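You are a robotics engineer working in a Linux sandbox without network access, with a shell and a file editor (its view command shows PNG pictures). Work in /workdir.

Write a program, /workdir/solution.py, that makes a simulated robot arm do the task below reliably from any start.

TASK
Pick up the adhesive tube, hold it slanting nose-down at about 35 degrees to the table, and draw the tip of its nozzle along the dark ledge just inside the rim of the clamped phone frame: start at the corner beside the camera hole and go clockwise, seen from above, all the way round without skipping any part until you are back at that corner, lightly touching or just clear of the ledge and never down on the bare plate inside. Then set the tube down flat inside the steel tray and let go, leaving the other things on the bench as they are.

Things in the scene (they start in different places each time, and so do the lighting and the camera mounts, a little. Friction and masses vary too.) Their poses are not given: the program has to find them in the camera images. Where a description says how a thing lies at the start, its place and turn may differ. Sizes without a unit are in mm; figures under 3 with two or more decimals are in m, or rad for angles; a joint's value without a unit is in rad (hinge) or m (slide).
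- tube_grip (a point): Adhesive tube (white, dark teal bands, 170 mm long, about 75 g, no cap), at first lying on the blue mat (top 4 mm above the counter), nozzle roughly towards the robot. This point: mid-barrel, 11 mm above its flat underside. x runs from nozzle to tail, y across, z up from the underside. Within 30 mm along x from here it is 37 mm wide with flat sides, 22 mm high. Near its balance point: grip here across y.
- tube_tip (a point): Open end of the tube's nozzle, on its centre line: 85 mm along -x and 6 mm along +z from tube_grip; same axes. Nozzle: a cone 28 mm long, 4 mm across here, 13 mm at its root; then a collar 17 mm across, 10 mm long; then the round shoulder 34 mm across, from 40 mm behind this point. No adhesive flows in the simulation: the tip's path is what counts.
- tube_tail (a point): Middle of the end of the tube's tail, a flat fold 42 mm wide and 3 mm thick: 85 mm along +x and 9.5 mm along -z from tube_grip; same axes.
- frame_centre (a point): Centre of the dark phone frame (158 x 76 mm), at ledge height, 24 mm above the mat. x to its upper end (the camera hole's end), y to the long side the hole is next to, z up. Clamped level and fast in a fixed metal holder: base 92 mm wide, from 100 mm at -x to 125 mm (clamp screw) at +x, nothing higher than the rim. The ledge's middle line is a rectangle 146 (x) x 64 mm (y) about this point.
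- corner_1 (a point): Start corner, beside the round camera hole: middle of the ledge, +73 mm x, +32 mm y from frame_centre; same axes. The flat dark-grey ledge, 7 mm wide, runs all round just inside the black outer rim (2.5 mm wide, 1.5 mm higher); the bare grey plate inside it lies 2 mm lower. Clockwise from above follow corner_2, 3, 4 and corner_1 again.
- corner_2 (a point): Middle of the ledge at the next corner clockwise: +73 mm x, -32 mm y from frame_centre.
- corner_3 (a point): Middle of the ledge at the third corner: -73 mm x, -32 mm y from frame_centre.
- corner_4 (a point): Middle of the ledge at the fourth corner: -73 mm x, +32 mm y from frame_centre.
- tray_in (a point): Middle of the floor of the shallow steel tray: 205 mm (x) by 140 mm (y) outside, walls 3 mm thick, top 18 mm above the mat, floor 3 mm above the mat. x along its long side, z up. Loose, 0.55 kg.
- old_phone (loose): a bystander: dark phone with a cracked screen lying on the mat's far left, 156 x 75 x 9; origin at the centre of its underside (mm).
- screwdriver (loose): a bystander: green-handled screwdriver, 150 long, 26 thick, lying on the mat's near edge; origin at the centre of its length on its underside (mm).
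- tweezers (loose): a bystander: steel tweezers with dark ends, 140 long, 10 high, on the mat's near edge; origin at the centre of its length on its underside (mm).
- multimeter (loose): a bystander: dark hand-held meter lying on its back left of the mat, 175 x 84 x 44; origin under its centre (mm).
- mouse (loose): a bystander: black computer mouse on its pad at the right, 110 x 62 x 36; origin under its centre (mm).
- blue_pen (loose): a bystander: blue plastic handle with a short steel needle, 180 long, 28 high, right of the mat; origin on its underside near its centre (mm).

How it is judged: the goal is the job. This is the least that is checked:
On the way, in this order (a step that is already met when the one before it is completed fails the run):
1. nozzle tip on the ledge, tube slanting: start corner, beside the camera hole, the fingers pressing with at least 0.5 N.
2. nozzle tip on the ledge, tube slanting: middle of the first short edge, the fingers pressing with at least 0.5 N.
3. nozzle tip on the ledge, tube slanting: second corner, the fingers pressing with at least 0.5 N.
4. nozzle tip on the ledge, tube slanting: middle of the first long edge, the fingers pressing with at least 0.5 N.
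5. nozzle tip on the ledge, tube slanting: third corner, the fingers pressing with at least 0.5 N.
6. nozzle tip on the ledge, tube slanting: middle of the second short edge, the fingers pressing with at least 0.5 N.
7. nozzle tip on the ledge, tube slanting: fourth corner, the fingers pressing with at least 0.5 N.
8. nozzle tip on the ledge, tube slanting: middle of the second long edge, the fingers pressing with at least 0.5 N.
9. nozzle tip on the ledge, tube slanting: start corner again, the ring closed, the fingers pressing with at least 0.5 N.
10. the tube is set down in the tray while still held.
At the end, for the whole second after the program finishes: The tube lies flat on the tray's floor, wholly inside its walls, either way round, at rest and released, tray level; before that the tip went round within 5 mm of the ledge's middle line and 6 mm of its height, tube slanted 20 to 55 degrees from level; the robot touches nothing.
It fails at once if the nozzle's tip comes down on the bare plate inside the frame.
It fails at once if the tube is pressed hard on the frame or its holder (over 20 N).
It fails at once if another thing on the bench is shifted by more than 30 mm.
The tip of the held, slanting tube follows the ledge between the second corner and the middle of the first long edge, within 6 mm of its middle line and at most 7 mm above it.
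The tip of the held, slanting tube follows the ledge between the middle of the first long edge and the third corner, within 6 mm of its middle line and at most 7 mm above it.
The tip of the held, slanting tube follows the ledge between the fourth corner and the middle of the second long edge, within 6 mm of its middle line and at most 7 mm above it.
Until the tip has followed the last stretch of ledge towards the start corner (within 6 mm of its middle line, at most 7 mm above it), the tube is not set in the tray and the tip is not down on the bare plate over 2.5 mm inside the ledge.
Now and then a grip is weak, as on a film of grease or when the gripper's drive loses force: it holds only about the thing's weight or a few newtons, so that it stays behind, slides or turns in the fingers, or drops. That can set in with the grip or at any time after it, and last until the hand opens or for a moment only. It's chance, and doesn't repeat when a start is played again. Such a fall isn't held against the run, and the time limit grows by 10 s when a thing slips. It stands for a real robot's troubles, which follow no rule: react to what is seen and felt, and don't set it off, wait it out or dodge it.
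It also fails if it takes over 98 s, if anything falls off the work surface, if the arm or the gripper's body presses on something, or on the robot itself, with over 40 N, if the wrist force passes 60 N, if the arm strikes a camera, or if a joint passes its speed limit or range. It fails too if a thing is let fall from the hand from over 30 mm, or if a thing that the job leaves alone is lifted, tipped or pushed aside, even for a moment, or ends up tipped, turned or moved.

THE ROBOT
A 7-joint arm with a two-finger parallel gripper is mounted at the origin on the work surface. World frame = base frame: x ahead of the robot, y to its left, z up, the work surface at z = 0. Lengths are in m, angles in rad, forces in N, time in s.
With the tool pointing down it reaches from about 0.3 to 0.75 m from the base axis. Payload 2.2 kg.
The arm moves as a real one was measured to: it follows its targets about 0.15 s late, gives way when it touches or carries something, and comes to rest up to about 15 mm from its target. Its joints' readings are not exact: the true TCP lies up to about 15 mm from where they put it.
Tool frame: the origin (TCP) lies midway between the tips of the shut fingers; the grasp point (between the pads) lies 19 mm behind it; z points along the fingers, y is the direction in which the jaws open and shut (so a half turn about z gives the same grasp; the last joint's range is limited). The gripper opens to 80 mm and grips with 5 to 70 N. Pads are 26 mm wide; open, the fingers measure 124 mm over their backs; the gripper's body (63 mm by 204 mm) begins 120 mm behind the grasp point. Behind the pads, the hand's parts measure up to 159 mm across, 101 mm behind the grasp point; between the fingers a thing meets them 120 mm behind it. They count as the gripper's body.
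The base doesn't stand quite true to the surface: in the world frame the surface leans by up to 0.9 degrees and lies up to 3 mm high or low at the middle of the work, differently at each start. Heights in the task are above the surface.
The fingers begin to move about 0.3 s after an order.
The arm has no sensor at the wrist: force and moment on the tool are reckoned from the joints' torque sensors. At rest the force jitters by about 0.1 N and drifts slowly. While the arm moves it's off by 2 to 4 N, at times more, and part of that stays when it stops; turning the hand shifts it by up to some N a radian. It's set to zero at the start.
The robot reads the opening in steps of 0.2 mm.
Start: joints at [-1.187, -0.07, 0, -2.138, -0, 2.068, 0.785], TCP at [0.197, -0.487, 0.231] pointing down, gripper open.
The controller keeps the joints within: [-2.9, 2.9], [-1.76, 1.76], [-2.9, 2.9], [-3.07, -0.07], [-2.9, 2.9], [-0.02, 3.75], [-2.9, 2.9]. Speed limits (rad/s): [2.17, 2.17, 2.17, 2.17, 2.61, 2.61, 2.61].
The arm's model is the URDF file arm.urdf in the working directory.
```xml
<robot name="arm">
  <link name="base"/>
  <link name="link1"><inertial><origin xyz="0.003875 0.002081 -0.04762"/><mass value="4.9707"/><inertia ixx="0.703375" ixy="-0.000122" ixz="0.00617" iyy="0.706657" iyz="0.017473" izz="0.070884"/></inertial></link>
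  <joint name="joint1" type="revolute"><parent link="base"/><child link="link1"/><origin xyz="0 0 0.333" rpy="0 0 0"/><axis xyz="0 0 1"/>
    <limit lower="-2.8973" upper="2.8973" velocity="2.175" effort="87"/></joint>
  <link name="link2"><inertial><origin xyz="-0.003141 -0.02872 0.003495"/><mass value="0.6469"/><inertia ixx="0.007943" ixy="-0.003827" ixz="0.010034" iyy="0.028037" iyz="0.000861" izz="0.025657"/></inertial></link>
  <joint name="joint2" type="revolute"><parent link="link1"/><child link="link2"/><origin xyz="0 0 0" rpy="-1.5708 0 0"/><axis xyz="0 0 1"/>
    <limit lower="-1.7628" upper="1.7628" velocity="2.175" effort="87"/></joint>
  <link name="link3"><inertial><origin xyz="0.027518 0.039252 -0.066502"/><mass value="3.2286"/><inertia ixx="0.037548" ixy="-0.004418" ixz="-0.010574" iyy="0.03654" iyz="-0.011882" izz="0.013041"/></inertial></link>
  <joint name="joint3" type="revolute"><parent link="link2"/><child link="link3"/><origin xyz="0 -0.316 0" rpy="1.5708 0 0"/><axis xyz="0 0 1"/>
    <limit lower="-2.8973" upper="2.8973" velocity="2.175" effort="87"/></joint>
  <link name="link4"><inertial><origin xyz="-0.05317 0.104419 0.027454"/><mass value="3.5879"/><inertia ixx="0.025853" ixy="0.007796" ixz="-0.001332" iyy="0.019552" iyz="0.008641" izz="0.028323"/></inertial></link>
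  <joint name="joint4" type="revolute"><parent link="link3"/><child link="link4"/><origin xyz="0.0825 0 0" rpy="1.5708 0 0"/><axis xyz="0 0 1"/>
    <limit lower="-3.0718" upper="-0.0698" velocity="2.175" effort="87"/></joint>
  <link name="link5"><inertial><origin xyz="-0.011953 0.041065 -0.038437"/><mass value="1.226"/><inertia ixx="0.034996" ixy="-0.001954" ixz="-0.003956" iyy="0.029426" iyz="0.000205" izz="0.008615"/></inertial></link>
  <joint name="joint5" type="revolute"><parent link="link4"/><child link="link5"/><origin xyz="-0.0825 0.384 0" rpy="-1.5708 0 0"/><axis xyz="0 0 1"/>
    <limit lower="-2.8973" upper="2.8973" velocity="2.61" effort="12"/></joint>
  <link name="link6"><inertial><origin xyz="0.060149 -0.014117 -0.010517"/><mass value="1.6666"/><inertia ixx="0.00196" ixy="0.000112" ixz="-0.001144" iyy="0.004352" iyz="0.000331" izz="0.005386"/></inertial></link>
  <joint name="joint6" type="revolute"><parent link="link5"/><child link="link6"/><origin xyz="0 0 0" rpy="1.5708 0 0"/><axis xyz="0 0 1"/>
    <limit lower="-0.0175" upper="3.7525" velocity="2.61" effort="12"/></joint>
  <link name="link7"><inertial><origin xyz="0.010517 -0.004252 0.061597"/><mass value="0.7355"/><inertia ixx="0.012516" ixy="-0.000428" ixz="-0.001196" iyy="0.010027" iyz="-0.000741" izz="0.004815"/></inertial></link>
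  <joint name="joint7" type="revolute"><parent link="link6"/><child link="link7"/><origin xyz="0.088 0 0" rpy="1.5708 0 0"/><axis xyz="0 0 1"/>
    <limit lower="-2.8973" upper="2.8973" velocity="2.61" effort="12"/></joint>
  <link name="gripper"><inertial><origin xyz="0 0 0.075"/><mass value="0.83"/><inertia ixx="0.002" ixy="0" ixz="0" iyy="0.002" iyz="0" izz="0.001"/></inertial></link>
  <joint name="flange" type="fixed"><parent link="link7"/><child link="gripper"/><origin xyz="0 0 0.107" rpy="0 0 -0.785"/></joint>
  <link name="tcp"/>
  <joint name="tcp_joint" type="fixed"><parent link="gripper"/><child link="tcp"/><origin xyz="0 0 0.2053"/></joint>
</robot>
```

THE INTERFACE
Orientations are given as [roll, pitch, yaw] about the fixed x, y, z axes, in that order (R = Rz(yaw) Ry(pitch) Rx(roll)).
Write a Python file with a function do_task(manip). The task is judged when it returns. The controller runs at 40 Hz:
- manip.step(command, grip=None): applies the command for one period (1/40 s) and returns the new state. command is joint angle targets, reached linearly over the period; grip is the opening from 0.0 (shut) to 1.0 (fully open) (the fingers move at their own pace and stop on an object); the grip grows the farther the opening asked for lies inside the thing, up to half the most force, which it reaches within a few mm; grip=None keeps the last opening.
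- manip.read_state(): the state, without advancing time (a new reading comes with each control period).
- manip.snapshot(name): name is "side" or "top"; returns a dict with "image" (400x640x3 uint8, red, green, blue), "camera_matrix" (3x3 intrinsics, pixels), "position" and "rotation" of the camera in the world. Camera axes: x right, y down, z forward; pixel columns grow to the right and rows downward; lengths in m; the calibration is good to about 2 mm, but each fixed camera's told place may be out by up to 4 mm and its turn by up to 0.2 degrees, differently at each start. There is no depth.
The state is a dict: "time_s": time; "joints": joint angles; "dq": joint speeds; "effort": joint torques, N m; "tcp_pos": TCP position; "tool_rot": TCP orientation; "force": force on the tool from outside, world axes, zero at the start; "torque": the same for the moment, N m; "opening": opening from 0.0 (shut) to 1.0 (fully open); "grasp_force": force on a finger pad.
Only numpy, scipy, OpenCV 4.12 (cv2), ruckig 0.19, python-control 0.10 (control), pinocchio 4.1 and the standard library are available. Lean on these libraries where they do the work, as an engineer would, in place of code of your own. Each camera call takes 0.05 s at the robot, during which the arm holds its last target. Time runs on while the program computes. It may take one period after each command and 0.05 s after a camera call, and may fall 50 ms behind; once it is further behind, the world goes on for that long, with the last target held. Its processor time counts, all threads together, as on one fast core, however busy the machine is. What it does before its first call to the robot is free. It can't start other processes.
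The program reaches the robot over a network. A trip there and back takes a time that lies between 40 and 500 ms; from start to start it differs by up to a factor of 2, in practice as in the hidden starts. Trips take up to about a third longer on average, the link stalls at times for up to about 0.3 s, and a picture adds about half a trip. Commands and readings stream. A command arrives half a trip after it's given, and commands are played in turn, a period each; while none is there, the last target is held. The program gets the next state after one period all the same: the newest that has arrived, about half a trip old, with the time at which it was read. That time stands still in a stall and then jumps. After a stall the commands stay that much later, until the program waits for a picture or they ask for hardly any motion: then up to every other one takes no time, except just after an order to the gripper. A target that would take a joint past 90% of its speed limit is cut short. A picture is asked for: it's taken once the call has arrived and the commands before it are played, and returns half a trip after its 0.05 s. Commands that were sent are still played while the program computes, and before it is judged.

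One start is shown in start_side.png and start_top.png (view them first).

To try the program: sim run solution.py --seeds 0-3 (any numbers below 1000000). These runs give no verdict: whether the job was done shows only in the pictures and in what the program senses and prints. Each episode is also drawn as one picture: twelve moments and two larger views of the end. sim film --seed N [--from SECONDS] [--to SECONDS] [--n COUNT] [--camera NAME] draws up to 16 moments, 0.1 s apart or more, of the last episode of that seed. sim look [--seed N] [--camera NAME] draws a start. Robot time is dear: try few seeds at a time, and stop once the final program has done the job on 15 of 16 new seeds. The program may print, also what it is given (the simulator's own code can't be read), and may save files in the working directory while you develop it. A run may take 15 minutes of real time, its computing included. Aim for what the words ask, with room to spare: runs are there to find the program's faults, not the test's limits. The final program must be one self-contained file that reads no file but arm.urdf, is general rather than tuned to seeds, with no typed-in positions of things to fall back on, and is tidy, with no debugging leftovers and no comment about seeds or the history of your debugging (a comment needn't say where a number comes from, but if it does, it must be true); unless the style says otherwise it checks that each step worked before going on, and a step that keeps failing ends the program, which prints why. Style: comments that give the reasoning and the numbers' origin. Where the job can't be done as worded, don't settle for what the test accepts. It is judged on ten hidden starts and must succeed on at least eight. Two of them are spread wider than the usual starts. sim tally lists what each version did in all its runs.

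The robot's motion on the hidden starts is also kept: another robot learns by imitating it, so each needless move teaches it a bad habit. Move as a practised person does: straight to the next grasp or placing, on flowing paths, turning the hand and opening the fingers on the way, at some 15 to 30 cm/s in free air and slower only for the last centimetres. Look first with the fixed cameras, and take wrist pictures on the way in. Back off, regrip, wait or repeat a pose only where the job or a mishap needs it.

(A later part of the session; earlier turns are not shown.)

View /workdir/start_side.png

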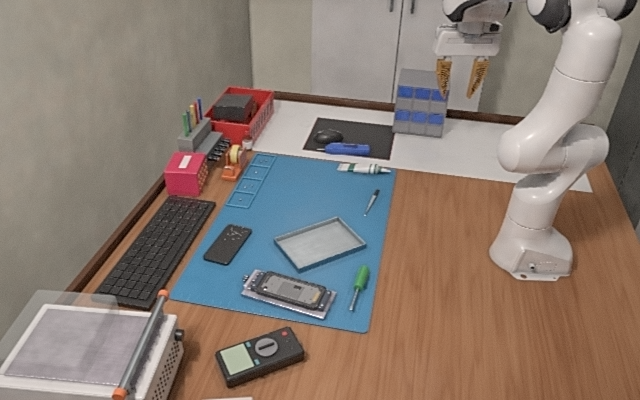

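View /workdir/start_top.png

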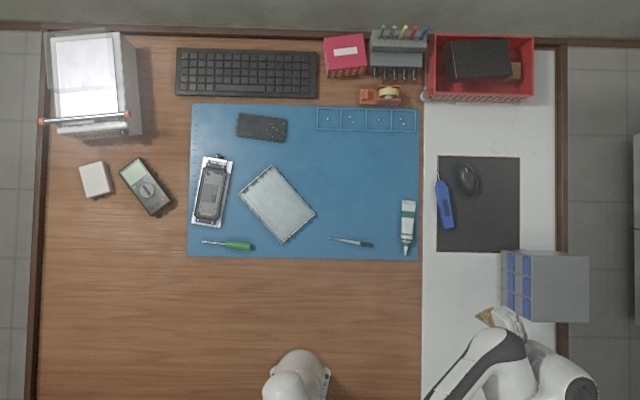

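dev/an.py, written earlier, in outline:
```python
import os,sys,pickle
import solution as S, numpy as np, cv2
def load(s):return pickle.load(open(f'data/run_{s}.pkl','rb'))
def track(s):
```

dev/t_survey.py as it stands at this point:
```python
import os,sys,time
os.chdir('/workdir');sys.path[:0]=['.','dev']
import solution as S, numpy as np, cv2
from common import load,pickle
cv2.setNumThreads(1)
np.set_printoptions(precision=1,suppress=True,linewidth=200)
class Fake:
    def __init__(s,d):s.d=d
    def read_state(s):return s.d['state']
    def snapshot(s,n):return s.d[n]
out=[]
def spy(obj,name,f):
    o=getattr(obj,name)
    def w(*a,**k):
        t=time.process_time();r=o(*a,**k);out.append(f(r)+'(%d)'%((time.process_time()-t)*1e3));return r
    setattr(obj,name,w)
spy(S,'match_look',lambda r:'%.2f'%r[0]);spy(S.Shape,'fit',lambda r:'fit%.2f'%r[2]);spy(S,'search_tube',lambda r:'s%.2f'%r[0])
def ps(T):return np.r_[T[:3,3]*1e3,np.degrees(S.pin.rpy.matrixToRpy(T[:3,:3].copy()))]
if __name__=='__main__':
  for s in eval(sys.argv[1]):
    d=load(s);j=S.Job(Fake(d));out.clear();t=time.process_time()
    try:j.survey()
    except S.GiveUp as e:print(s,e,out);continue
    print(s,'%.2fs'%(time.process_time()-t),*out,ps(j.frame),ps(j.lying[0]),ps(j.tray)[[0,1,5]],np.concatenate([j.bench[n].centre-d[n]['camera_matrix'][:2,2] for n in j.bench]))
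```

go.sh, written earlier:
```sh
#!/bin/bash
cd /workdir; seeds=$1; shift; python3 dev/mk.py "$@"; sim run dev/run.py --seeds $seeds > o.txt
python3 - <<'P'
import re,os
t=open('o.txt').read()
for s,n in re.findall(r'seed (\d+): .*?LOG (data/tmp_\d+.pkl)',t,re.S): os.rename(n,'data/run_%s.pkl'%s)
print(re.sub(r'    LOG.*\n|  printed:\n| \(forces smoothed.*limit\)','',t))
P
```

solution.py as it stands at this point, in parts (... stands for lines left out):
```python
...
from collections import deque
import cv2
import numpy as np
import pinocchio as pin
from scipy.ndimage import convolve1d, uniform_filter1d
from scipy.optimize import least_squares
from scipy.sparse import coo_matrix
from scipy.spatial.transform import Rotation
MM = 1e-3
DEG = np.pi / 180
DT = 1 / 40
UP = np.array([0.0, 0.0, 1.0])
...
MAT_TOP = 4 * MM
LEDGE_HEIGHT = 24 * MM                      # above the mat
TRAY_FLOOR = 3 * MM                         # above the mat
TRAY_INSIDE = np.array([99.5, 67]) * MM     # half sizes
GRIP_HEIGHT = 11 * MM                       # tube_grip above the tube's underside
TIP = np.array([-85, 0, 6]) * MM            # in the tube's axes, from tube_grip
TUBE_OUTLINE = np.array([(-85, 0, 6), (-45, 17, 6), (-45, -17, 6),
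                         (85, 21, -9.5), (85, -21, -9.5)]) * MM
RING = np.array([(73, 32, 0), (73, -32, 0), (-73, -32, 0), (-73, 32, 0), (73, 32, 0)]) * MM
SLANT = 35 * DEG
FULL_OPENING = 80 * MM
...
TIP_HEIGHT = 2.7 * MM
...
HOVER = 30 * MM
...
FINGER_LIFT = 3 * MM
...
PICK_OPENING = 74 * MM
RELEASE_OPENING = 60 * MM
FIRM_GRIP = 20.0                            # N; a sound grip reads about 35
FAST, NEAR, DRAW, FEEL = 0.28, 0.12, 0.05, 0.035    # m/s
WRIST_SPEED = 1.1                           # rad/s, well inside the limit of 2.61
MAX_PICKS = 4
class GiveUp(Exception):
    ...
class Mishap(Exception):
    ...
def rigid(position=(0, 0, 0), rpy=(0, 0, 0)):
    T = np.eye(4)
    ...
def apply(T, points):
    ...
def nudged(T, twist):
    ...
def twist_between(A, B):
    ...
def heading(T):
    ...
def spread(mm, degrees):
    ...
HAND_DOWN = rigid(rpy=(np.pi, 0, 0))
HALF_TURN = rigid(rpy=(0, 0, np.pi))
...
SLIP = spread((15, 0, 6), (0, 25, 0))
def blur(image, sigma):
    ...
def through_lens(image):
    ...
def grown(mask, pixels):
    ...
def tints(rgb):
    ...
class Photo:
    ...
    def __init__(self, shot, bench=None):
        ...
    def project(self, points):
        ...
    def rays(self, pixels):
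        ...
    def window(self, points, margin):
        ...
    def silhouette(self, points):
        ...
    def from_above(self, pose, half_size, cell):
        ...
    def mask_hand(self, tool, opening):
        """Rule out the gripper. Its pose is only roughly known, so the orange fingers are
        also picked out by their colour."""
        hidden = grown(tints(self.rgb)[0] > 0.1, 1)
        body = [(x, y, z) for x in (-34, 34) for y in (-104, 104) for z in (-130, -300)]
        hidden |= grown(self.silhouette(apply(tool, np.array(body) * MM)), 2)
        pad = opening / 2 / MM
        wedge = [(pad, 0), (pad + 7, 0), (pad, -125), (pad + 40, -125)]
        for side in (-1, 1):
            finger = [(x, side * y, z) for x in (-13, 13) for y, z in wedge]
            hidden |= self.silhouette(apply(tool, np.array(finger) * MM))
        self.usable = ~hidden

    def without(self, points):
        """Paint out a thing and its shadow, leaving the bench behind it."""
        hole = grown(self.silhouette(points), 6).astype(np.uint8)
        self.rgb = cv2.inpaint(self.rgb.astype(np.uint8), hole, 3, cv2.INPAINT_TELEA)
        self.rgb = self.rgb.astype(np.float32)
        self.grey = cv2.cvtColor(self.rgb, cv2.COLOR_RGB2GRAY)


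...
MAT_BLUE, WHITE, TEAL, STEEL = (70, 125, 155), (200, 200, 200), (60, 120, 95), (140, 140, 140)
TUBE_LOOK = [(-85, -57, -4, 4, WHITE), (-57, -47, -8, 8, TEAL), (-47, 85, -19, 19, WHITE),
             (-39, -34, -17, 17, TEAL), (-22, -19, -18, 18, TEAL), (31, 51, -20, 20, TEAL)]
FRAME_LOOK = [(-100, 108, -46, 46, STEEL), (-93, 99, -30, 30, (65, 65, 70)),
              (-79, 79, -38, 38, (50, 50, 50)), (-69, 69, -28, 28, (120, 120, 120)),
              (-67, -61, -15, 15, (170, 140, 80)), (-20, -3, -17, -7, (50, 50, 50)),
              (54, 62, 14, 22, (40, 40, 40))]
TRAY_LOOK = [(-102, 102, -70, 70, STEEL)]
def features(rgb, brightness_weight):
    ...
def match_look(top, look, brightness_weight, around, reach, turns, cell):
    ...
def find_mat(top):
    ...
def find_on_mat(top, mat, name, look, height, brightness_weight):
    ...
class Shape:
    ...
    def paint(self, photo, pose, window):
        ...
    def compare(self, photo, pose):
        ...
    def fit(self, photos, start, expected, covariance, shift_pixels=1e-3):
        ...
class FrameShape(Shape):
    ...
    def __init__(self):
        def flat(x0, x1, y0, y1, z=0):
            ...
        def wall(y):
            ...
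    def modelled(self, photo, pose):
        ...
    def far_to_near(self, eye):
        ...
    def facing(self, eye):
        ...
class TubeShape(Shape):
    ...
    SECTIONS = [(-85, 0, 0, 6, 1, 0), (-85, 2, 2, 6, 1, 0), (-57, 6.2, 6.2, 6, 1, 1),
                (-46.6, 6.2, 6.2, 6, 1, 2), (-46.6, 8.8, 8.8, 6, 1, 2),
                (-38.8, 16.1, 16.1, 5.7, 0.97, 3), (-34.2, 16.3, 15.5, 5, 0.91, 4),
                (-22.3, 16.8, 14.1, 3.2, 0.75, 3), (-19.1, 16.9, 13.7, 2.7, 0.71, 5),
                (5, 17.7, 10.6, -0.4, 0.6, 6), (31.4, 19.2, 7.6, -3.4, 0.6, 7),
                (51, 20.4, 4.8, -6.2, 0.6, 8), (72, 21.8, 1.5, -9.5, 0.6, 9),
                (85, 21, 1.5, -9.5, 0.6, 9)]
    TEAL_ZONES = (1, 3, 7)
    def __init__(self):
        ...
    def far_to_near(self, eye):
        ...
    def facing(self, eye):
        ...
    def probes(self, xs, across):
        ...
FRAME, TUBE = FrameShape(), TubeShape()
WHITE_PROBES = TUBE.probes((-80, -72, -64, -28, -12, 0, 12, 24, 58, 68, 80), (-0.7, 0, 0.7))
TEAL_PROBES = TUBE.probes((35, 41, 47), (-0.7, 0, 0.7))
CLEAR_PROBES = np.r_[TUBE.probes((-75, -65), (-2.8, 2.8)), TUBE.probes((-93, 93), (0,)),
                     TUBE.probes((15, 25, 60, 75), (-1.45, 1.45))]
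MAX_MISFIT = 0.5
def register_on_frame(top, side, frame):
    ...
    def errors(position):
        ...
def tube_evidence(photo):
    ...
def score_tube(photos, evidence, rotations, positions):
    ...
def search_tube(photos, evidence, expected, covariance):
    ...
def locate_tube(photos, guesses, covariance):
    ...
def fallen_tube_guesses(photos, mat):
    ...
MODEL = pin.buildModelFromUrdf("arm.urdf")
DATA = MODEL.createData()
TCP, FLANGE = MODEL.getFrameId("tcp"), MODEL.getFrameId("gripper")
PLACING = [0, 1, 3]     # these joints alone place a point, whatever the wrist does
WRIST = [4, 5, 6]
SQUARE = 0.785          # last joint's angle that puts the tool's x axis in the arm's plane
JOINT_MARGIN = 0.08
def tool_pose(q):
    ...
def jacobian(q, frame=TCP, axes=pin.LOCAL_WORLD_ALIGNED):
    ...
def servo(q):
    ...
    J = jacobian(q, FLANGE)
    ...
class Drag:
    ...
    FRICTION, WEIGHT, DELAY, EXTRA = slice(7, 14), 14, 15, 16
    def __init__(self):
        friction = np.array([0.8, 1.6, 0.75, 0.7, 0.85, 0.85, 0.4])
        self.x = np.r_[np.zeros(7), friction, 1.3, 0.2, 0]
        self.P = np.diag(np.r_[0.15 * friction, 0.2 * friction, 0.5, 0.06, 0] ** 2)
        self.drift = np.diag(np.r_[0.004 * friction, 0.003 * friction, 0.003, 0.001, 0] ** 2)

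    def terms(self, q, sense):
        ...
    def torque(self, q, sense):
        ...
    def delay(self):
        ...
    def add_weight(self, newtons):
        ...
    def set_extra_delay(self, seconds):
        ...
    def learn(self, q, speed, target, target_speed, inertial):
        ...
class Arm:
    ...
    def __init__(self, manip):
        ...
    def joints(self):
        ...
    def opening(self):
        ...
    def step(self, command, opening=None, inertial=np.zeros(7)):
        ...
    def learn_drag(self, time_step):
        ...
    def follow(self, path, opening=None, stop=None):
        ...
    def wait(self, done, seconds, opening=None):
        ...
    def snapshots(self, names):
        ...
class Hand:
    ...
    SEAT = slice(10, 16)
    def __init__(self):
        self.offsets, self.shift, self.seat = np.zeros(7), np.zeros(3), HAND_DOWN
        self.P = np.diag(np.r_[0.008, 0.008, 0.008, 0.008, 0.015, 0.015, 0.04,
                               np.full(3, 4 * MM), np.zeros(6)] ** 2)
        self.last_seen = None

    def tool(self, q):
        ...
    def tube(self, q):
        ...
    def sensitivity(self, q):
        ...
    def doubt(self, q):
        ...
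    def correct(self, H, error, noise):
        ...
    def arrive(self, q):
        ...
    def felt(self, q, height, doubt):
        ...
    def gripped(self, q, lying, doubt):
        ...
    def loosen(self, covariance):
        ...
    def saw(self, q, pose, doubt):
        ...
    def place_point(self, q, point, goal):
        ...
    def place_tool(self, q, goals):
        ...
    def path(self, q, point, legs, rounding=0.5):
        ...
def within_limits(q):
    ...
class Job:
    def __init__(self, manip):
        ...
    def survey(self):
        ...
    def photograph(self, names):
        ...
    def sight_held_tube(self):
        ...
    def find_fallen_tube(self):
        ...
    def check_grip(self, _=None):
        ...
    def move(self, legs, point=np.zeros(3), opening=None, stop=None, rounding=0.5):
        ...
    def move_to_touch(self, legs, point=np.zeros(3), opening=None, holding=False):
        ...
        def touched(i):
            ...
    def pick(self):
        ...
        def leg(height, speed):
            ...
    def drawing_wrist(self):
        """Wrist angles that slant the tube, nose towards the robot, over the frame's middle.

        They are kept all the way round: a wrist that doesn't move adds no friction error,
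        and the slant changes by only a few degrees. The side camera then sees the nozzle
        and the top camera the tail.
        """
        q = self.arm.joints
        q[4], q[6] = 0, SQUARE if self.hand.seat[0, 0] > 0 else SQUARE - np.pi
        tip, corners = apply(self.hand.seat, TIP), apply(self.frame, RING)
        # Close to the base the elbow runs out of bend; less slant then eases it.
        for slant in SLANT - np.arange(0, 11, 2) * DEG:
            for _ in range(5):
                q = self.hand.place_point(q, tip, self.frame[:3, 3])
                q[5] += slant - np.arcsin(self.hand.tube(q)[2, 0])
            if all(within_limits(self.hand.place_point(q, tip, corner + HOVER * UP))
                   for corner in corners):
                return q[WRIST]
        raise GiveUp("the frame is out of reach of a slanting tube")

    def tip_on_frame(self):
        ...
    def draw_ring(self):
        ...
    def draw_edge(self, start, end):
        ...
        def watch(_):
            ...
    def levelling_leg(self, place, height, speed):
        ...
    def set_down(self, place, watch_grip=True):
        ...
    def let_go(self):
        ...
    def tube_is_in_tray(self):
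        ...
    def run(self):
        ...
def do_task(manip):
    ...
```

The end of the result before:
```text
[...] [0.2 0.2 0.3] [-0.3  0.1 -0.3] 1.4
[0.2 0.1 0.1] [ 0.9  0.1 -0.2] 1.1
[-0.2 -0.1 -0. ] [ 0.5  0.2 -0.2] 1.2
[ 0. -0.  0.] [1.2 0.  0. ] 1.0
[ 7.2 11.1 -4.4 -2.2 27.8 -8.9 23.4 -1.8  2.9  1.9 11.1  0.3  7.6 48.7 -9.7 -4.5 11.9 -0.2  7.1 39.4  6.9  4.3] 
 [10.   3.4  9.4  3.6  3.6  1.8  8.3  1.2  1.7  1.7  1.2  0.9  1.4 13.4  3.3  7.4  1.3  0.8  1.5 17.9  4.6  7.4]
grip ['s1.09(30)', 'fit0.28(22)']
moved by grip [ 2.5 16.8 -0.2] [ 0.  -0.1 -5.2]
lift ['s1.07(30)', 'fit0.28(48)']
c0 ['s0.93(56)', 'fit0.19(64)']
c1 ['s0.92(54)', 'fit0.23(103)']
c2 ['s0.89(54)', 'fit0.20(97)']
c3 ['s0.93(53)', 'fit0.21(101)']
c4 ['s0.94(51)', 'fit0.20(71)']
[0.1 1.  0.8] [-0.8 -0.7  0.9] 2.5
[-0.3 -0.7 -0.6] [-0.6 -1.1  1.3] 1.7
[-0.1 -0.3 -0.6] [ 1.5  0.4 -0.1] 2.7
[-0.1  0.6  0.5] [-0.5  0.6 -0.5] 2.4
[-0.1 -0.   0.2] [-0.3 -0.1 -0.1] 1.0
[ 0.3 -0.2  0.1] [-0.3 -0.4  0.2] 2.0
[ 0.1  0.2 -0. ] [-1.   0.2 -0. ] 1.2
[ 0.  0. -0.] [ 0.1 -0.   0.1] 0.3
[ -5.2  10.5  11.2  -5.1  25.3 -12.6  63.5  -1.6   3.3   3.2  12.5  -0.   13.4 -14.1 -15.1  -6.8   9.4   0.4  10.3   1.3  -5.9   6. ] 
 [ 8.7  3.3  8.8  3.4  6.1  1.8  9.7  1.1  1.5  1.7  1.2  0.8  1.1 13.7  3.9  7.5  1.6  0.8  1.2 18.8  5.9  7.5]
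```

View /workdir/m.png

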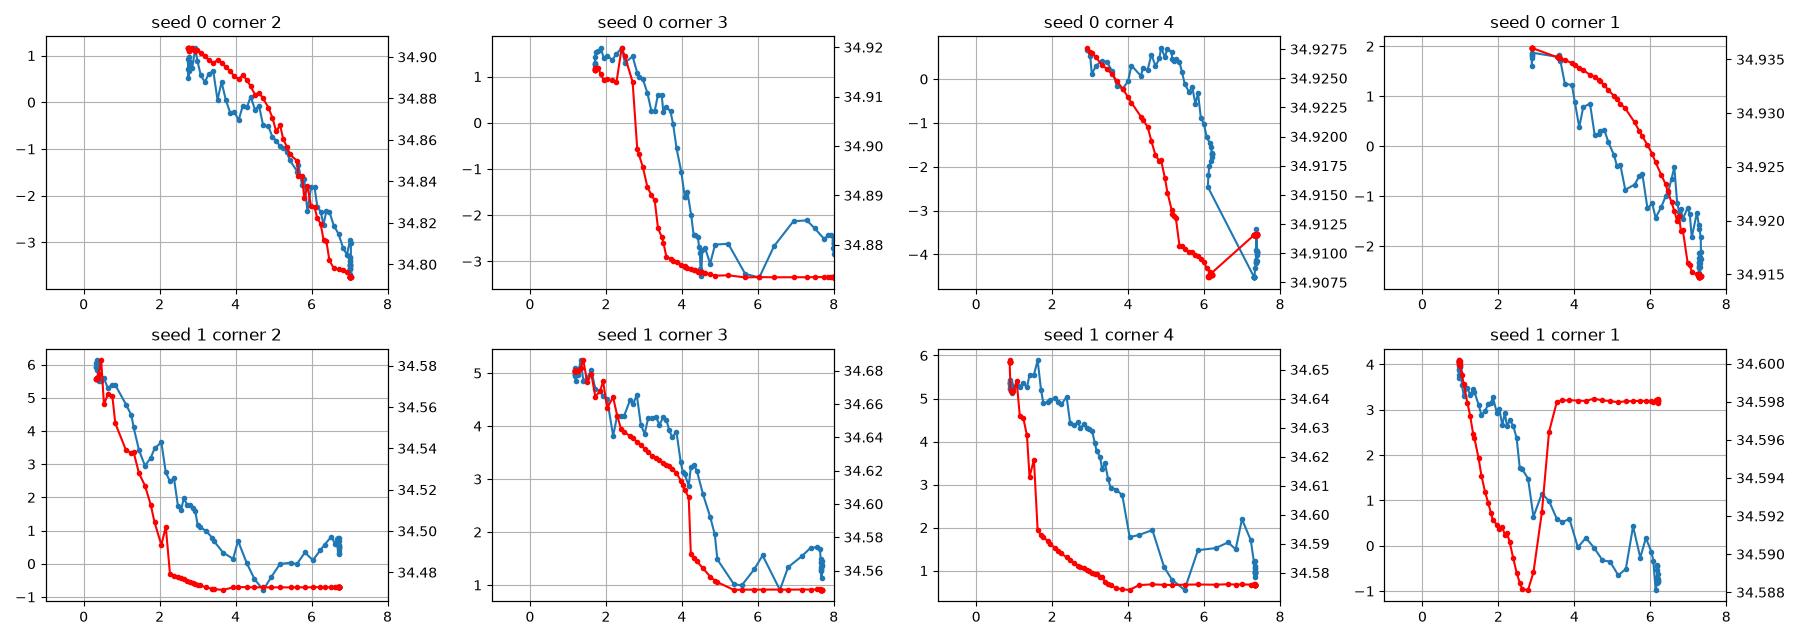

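```bash
cd /workdir; cat > dev/v_held.py <<'E'
from an import *
from t_survey import Fake,out
def sightings(s):
    L,J=load(s);sn=[e for e in L if e[0]=='snap'];j=S.Job(Fake({'state':L[0][1],'top':sn[0][1],'side':sn[1][1]}));j.survey()
    cur=[];res=[];h=S.Hand();n=0
    for e in L:
        if e[0]=='snap':n+=1;cur.append(e) if n>2 else 0
        if e[0]=='read':st=e[1]
        if e[0]=='saw':
            if cur:
                ph=[S.Photo(c[1],j.bench[c[2]]) for c in cur]
                for x in ph:x.mask_hand(h.tool(e[1]),st['opening']*.08)
                res.append((ph,e))
            cur=[];h.offsets,h.shift,h.seat=e[6:9]
    return j,res
def view(ph,T,fr,k=8,w=(28,36)):
    c=ph.project(T[:3,3]);o=c-w;M=np.array([[k,0,-k*o[0]],[0,k,-k*o[1]]])
    im=ph.rgb[...,::-1]*(210/np.percentile(ph.grey[int(c[1])-25:int(c[1])+25,int(c[0])-25:int(c[0])+25],97))
    im=np.clip(cv2.warpAffine(im,M,(2*w[0]*k,2*w[1]*k),flags=cv2.INTER_CUBIC),0,255).astype(np.uint8)
    u=cv2.warpAffine(ph.usable.astype(np.uint8),M,im.shape[1::-1],flags=0);cv2.drawContours(im,cv2.findContours(u,cv2.RETR_LIST,1)[0],-1,(255,0,255))
    P=lambda X:np.rint((ph.project(X)-o)*k*16).astype(np.int32)
    m=np.zeros(im.shape[:2],np.uint8)
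    for q in P(S.apply(T,S.TUBE.quads)):cv2.fillConvexPoly(m,q,1,shift=4)
    cv2.drawContours(im,cv2.findContours(m,cv2.RETR_LIST,1)[0],-1,(0,0,255))
    cv2.polylines(im,[P(S.apply(fr,S.RING))],True,(0,255,255),1,cv2.LINE_AA,4)
    return im
if __name__=='__main__':
    rows=[]
    for s,ii in eval(sys.argv[1]):
        j,R=sightings(s);row=[]
        for i in ii:
            ph,e=R[i];row+=[view(ph[0],e[2],j.frame,7,(24,36)),view(ph[-1],e[2],j.frame,7,(40,36))]
        rows.append(np.hstack(row))
    cv2.imwrite('m.png',np.vstack(rows))
E
python3 dev/v_held.py "[(0,(0,1)),(0,(2,3)),(1,(1,2))]"
```

View /workdir/m.png

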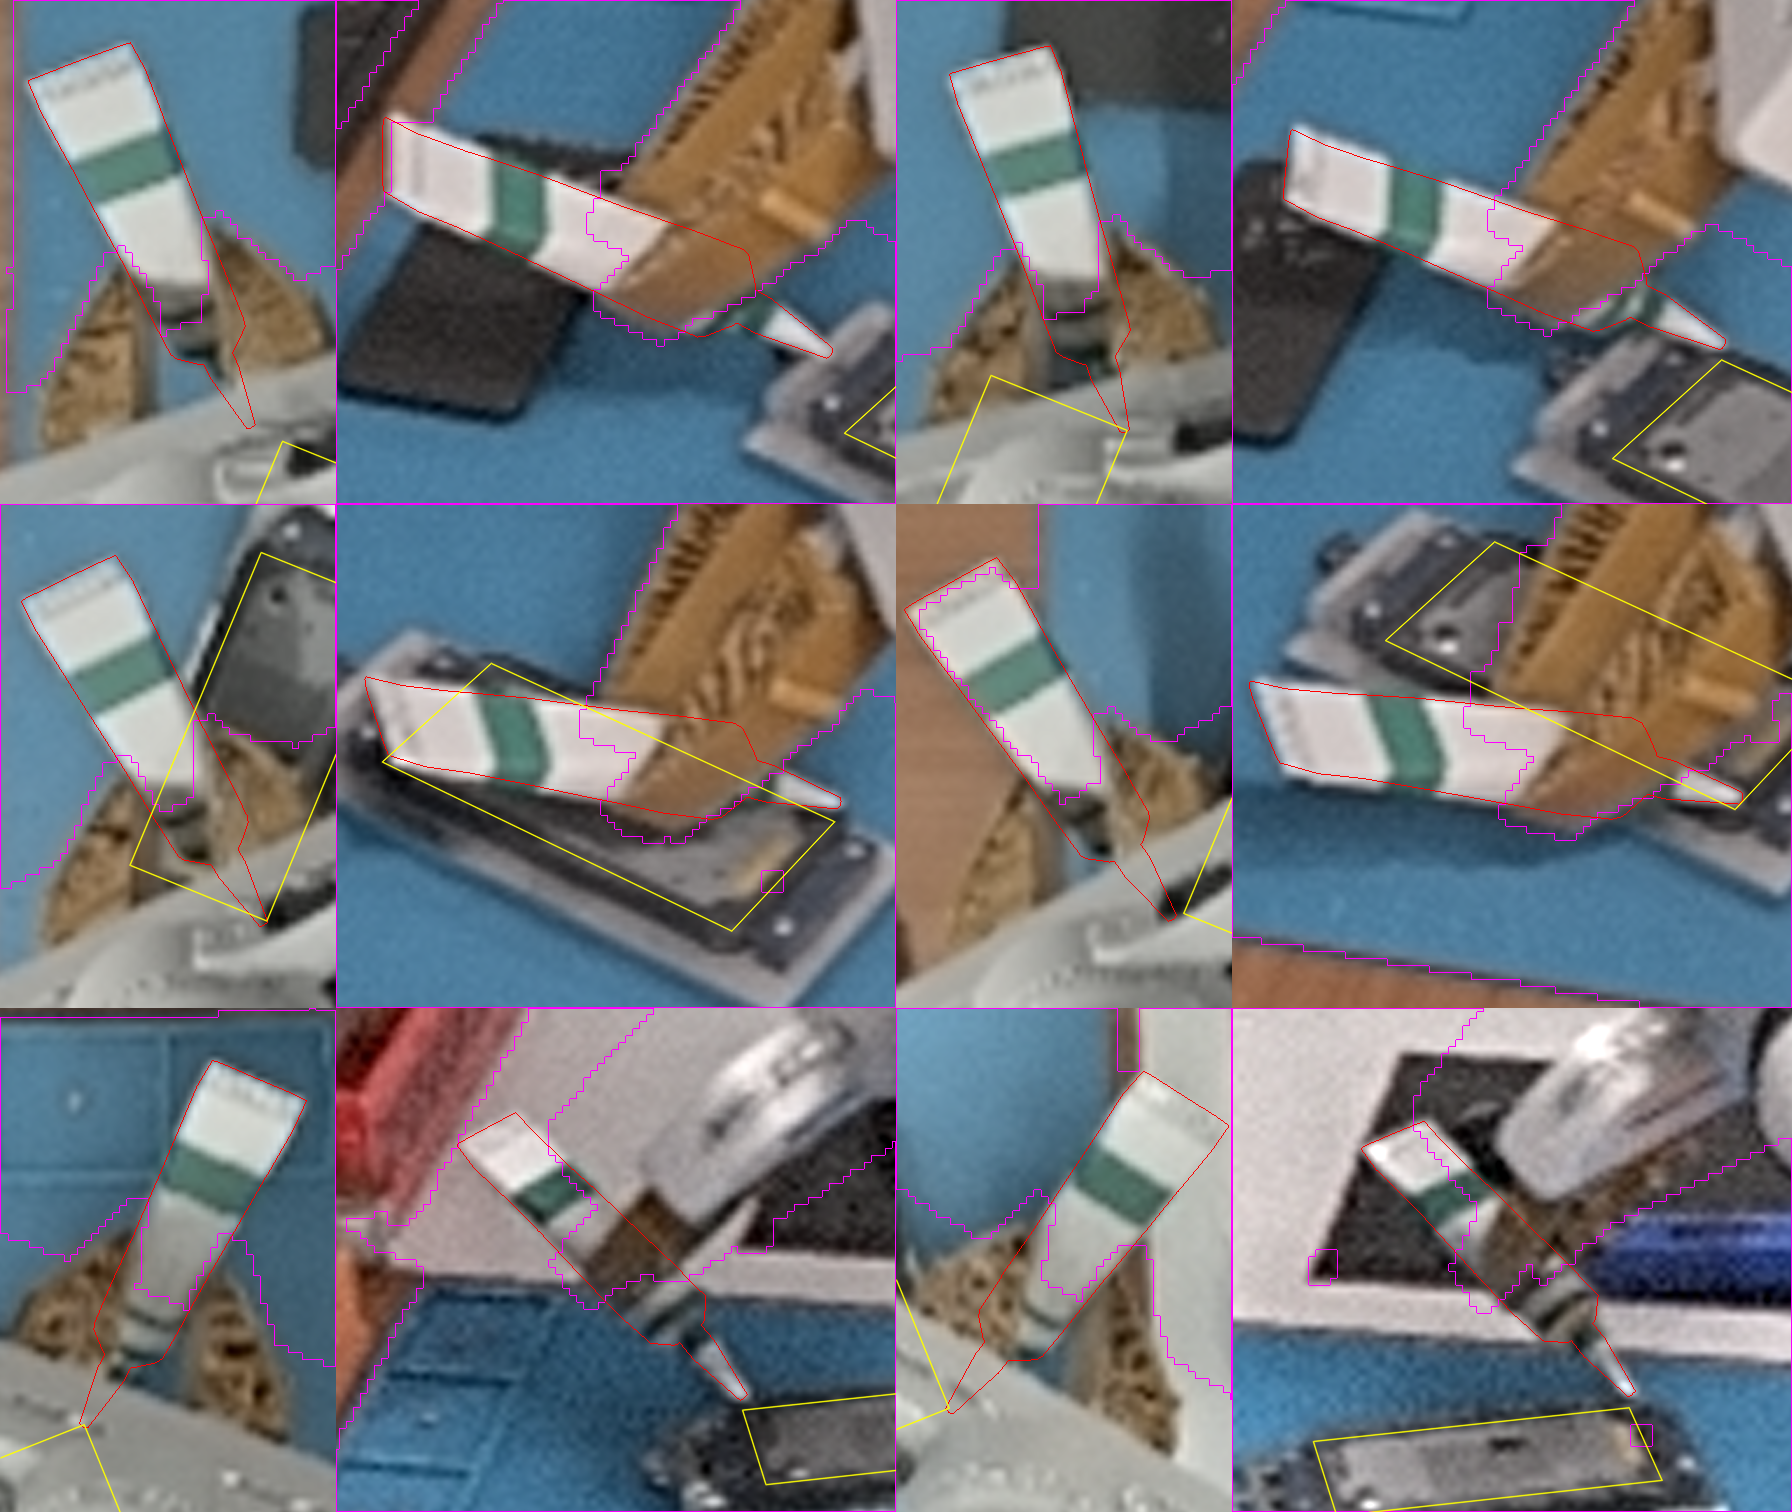

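```bash
cd /workdir; python3 - <<'E'
s=open('solution.py').read()
a=s.index('        """Rule out the gripper.');b=s.index('    def without')
s=s[:a]+'''        """Rule out the gripper. Its pose is only roughly known, so near the fingers their
        orange is ruled out too, unless the bench there is as orange."""
        body = [(x, y, z) for x in (-34, 34) for y in (-104, 104) for z in (-135, -300)]
        hidden = grown(self.silhouette(apply(tool, np.array(body) * MM)), 2)
        redness = tints(self.rgb)[0]
        orange = grown((redness > 0.1) & (tints(self.bench.rgb)[0] < 0.1), 1)
        pad = opening / 2 / MM
        wedge = [(pad, 0), (pad + 7, 0), (pad, -125), (pad + 40, -125)]     # from pictures
        for side in (-1, 1):
            finger = [(x, side * y, z) for x in (-13, 13) for y, z in wedge]
            finger = self.silhouette(apply(tool, np.array(finger) * MM))
            hidden |= finger | grown(finger, 7) & orange | grown(finger, 2) & (redness > 0.1)
        self.usable = ~hidden

'''+s[b:]
s=s.replace('''        q[4], q[6] = 0, SQUARE if self.hand.seat[0, 0] > 0 else SQUARE - np.pi
''','''        q[4], q[6] = 0, SQUARE if self.hand.seat[0, 0] > 0 else SQUARE - np.pi
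        # Turn the nozzle out of the arm's plane until the side camera sees the tube about
        # broadside; else a finger would hide it.
        sight = self.frame[:3, 3] - self.bench["side"].eye
        broadside = np.arctan2(sight[0], -sight[1]) - 12 * DEG
        q[6] += np.clip(np.arctan2(self.frame[1, 3], self.frame[0, 3]) - broadside,
                        -10 * DEG, 25 * DEG)
''')
s=s.replace("np.r_[0.008, 0.008, 0.008, 0.008, 0.015, 0.015, 0.04,","np.r_[0.01, 0.01, 0.01, 0.01, 0.025, 0.015, 0.05,")
s=s.replace("np.array([0.8, 1.6, 0.75, 0.7, 0.85, 0.85, 0.4])","np.array([1.1, 1.6, 0.75, 0.8, 0.85, 0.85, 0.37])").replace("friction, 1.3, 0.2, 0]","friction, 1.35, 0.21, 0]")
open('solution.py','w').write(s)
E
cat > dev/scan.py <<'E'

TIP_HEIGHT=8*MM
def _edge(self,start,end):
    w=self.arm.joints[WRIST];mid=(start+end)/2;k=self.edges_done
    out=np.cross(UP,(end-start)/np.linalg.norm(end-start))
    self.move([(start+(end-start)*.1,w,DRAW),(mid,w,DRAW)],apply(self.hand.seat,TIP))
    print('slip',self.sight_held_tube(),(self.tip_on_frame()/MM).round(1))
    tip=apply(self.hand.seat,TIP)
    for o in (-6,-4,-2,0,2,4,6,8):
        p=mid+out*o*MM;w=self.arm.joints[WRIST]
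        self.move([(p,w,.04)],tip,rounding=.2);self.arm.wait(lambda:False,.25)
        _LOG.append(('probe',(k,o),self.hand.offsets.copy(),self.hand.shift.copy(),self.hand.seat.copy()))
        g=[]
        def stop(i):
            self.arm.quiet_until=self.arm.state['time_s']+.1;g.append(self.arm.state['grasp_force'])
            return i>12 and abs(g[-1]-g[-4])>.002
        self.move([(p-9*MM*UP,w,.006)],tip,stop=stop,rounding=.2)
    self.move([(mid,w,.03)],tip,rounding=.2);self.arm.wait(lambda:False,.2)
    print('slip',self.sight_held_tube(),(self.tip_on_frame()/MM).round(1))
    self.move([(end,self.arm.joints[WRIST],DRAW)],apply(self.hand.seat,TIP));self.arm.wait(lambda:False,.2)
Job.draw_edge=_edge
E
dev/go.sh 0-1 scan
cat > dev/an_scan.py <<'E'
from an import *
import matplotlib; matplotlib.use('Agg'); import matplotlib.pyplot as plt
ss=eval(sys.argv[1]);f,a=plt.subplots(len(ss),4,figsize=(18,4.5*len(ss)),squeeze=False)
for k,s in enumerate(ss):
    L,J=load(s);inv=np.linalg.inv(J['frame']);h=S.Hand()
    for i,e in enumerate(L):
        if e[0]=='probe':
            h.offsets,h.shift,h.seat=e[2:];R=[];np_=0;n=e[1][0]
            for x in L[i+1:]:
                np_+=x[0]=='path'
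                if np_==2:break
                if x[0]=='step':R.append(np.r_[S.apply(inv@h.tube(x[1]['joints']),S.TIP)*1e3,x[1]['force'][2],x[1]['grasp_force']])
            R=np.array(R);o=[R[:,0]-73,-R[:,1]-32,-R[:,0]-73,R[:,1]-32][n]
            a[k,n].plot(o,R[:,2],'k',lw=.5);a[k,n].plot(o+np.abs(R[:,4]-R[8,4])*300,R[:,2],'r.-');a[k,n].set_ylim(-2,9);a[k,n].set_xlim(-8,10);a[k,n].grid(True);a[k,n].set_title(f'seed {s} edge {n+1}')
plt.tight_layout();plt.savefig('m.png')
E
python3 dev/an_scan.py [0,1]; python3 -c "
import sys;sys.path.insert(0,'dev')
from an import *
saws(0);saws(1)"
```

View /workdir/m.png

```text
seed 0: ran (85.88 s, 1.58 s of it while the program computed)
  peaks: {'wrist_N': 10.79, 'joint_speed': 0.43}
    slip False [72.5 -1.   8.5]
    slip False [72.  -0.9  8.8]
    slip False [ -0.5 -32.3   8.4]
    slip False [ -0.1 -32.    8.9]
    slip False [-72.8   0.1   8.9]
    slip False [-72.6  -0.6   8.2]
    slip False [ 0.1 32.1  7.5]
    slip False [ 0.2 31.8  8.2]
    the tube lies 11 mm from the tray's nearest wall
    done
seed 1: ran (97.11 s, 1.19 s of it while the program computed)
  peaks: {'wrist_N': 11.92, 'joint_speed': 0.42}
    slip False [72.7  0.4  8.6]
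    slip False [72.2  0.4  8.5]
    slip False [ -1.3 -31.2   8.6]
    slip False [  0.1 -30.5   8.3]
    slip False [-72.4   0.7   8.4]
    slip False [-72.5  -0.4   7.1]
    slip False [ 0.3 32.2  8.3]
    slip False [-0.4 31.5  8.1]
    the tube has moved in the fingers; levelling it anew
    the tube lies 7 mm from the tray's nearest wall
    done
seed 0 drawn, picture: /workdir/pics/film_32_0.png
seed 1 drawn, picture: /workdir/pics/film_32_1.png
2 run

innov [ 0.    3.01 -0.03] [1.15 0.   0.14] sd [  2. 100.   1.] [50.  1. 50.] tip meas [  72.87 -146.21   -6.89] post [  72.19 -148.77   -6.91]
innov [ 4.89 -0.79  0.18] [ 0.45  0.6  -2.25] sd [0.3  0.34 0.32] [1.34 0.22 0.26] tip meas [76.04 35.33 42.09] post [76.08 35.32 41.99]
innov [-0.    0.47  0.05] [-0.01  0.26 -0.2 ] sd [0.31 0.34 0.32] [1.32 0.23 0.25] tip meas [72.31 -0.82  8.67] post [72.46 -1.02  8.47]
innov [ 0.19 -0.2  -0.31] [ 0.13  0.76 -0.04] sd [0.31 0.34 0.32] [1.25 0.23 0.25] tip meas [71.99 -1.05  8.95] post [71.99 -0.9   8.76]
innov [ 0.09 -0.03  0.25] [ 0.38  0.09 -0.43] sd [0.31 0.33 0.32] [1.27 0.23 0.26] tip meas [ -0.76 -31.89   8.71] post [ -0.55 -32.27   8.43]
innov [ 0.23 -0.28 -0.18] [ 0.1   0.32 -0.05] sd [0.31 0.33 0.32] [1.26 0.23 0.27] tip meas [ -0.04 -32.13   8.97] post [ -0.11 -32.03   8.88]
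innov [0.59 0.36 0.27] [ 0.54  0.56 -0.41] sd [0.31 0.33 0.32] [1.22 0.22 0.26] tip meas [-73.1    0.44   9.39] post [-72.81   0.11   8.9 ]
innov [0.12 0.29 0.15] [ 0.54  0.33 -0.25] sd [0.31 0.33 0.31] [1.2  0.22 0.25] tip meas [-72.87  -0.29   8.58] post [-72.64  -0.56   8.24]
innov [-0.32  0.1  -0.24] [ 0.23 -0.03 -0.34] sd [0.31 0.34 0.32] [1.2  0.23 0.27] tip meas [-0.11 32.51  7.7 ] post [ 0.13 32.1   7.54]
innov [-0.02  0.32  0.09] [ 0.26 -0.04 -0.33] sd [0.31 0.33 0.32] [1.19 0.23 0.27] tip meas [-0.13 32.25  8.5 ] post [ 0.16 31.77  8.24]
innov [2.45 8.89 2.64] [ 1.04 -0.64  1.08] sd [0.56 3.38 2.14] [1.46 0.61 0.91] tip meas [  49.03 -423.28   41.34] post [  50.03 -425.22   39.86]
off [ 3.51  7.1  -1.29 -6.88 17.3  -7.46 26.54] sh [0.93 4.43 0.93] seat [11.8  -0.02 -7.73] drag [-0.02 -0.11  0.    0.12  0.    0.01 -0.01  0.94  1.68  0.75  0.68  0.85  0.87  0.36  2.44  0.25  0.  ]
innov [ 0.   -1.33  0.  ] [ 0.27 -0.   -0.01] sd [  2.   100.     1.01] [50.    1.01 50.  ] tip meas [-86.03 166.59  -4.91] post [-85.91 167.93  -4.92]
innov [-2.65  5.06  1.86] [ 0.17  0.28 -4.98] sd [0.32 0.36 0.39] [1.44 0.31 0.29] tip meas [76.59 44.02 36.09] post [76.4  43.96 35.9 ]
innov [-0.36  0.29  0.08] [-0.29  1.   -0.02] sd [0.32 0.34 0.39] [1.33 0.29 0.26] tip meas [72.48  0.72  8.9 ] post [72.7   0.43  8.55]
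innov [ 0.14  0.08 -0.14] [-0.96 -0.14  0.27] sd [0.32 0.35 0.4 ] [1.3  0.3  0.26] tip meas [72.2   0.22  8.41] post [72.17  0.43  8.52]
innov [-0.63 -0.1   0.33] [0.15 0.79 0.  ] sd [0.31 0.39 0.41] [1.29 0.34 0.3 ] tip meas [ -1.54 -30.86   9.05] post [ -1.29 -31.16   8.61]
innov [-0.08  0.61  0.24] [ 0.65  0.19 -0.15] sd [0.32 0.4  0.42] [1.27 0.34 0.32] tip meas [  0.24 -29.93   8.54] post [  0.09 -30.47   8.28]
innov [0.56 0.51 0.29] [ 0.3  -0.32  0.02] sd [0.31 0.37 0.41] [1.22 0.32 0.29] tip meas [-72.3    0.6    8.31] post [-72.4   0.7   8.4]
innov [ 0.12 -0.64 -0.47] [-0.19 -0.59  0.62] sd [0.31 0.38 0.4 ] [1.21 0.31 0.29] tip meas [-72.94  -1.67   6.43] post [-72.49  -0.42   7.09]
innov [0.23 0.33 0.22] [-0.09  0.23  0.06] sd [0.32 0.37 0.4 ] [1.2  0.31 0.28] tip meas [ 0.27 32.24  8.48] post [ 0.33 32.22  8.33]
innov [-0.02 -0.41 -0.71] [ 0.16 -0.12  0.62] sd [0.32 0.37 0.39] [1.2  0.3  0.29] tip meas [-0.79 30.31  7.52] post [-0.41 31.51  8.05]
innov [12.16  7.77 -5.31] [ 0.71 -6.15  0.9 ] sd [5.25 0.99 3.37] [1.16 0.33 0.28] tip meas [124.59 263.6   27.  ] post [123.88 263.09  26.34]
off [ 1.28  0.86 12.14 -4.76 43.9  -7.01 41.96] sh [-2.1   2.54  1.76] seat [ 2.85 -0.12 -3.35] drag [-0.34  0.    0.   -0.06  0.   -0.05 -0.03  1.01  1.63  0.75  0.73  0.85  0.82  0.4   2.42  0.21  0.  ]
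```

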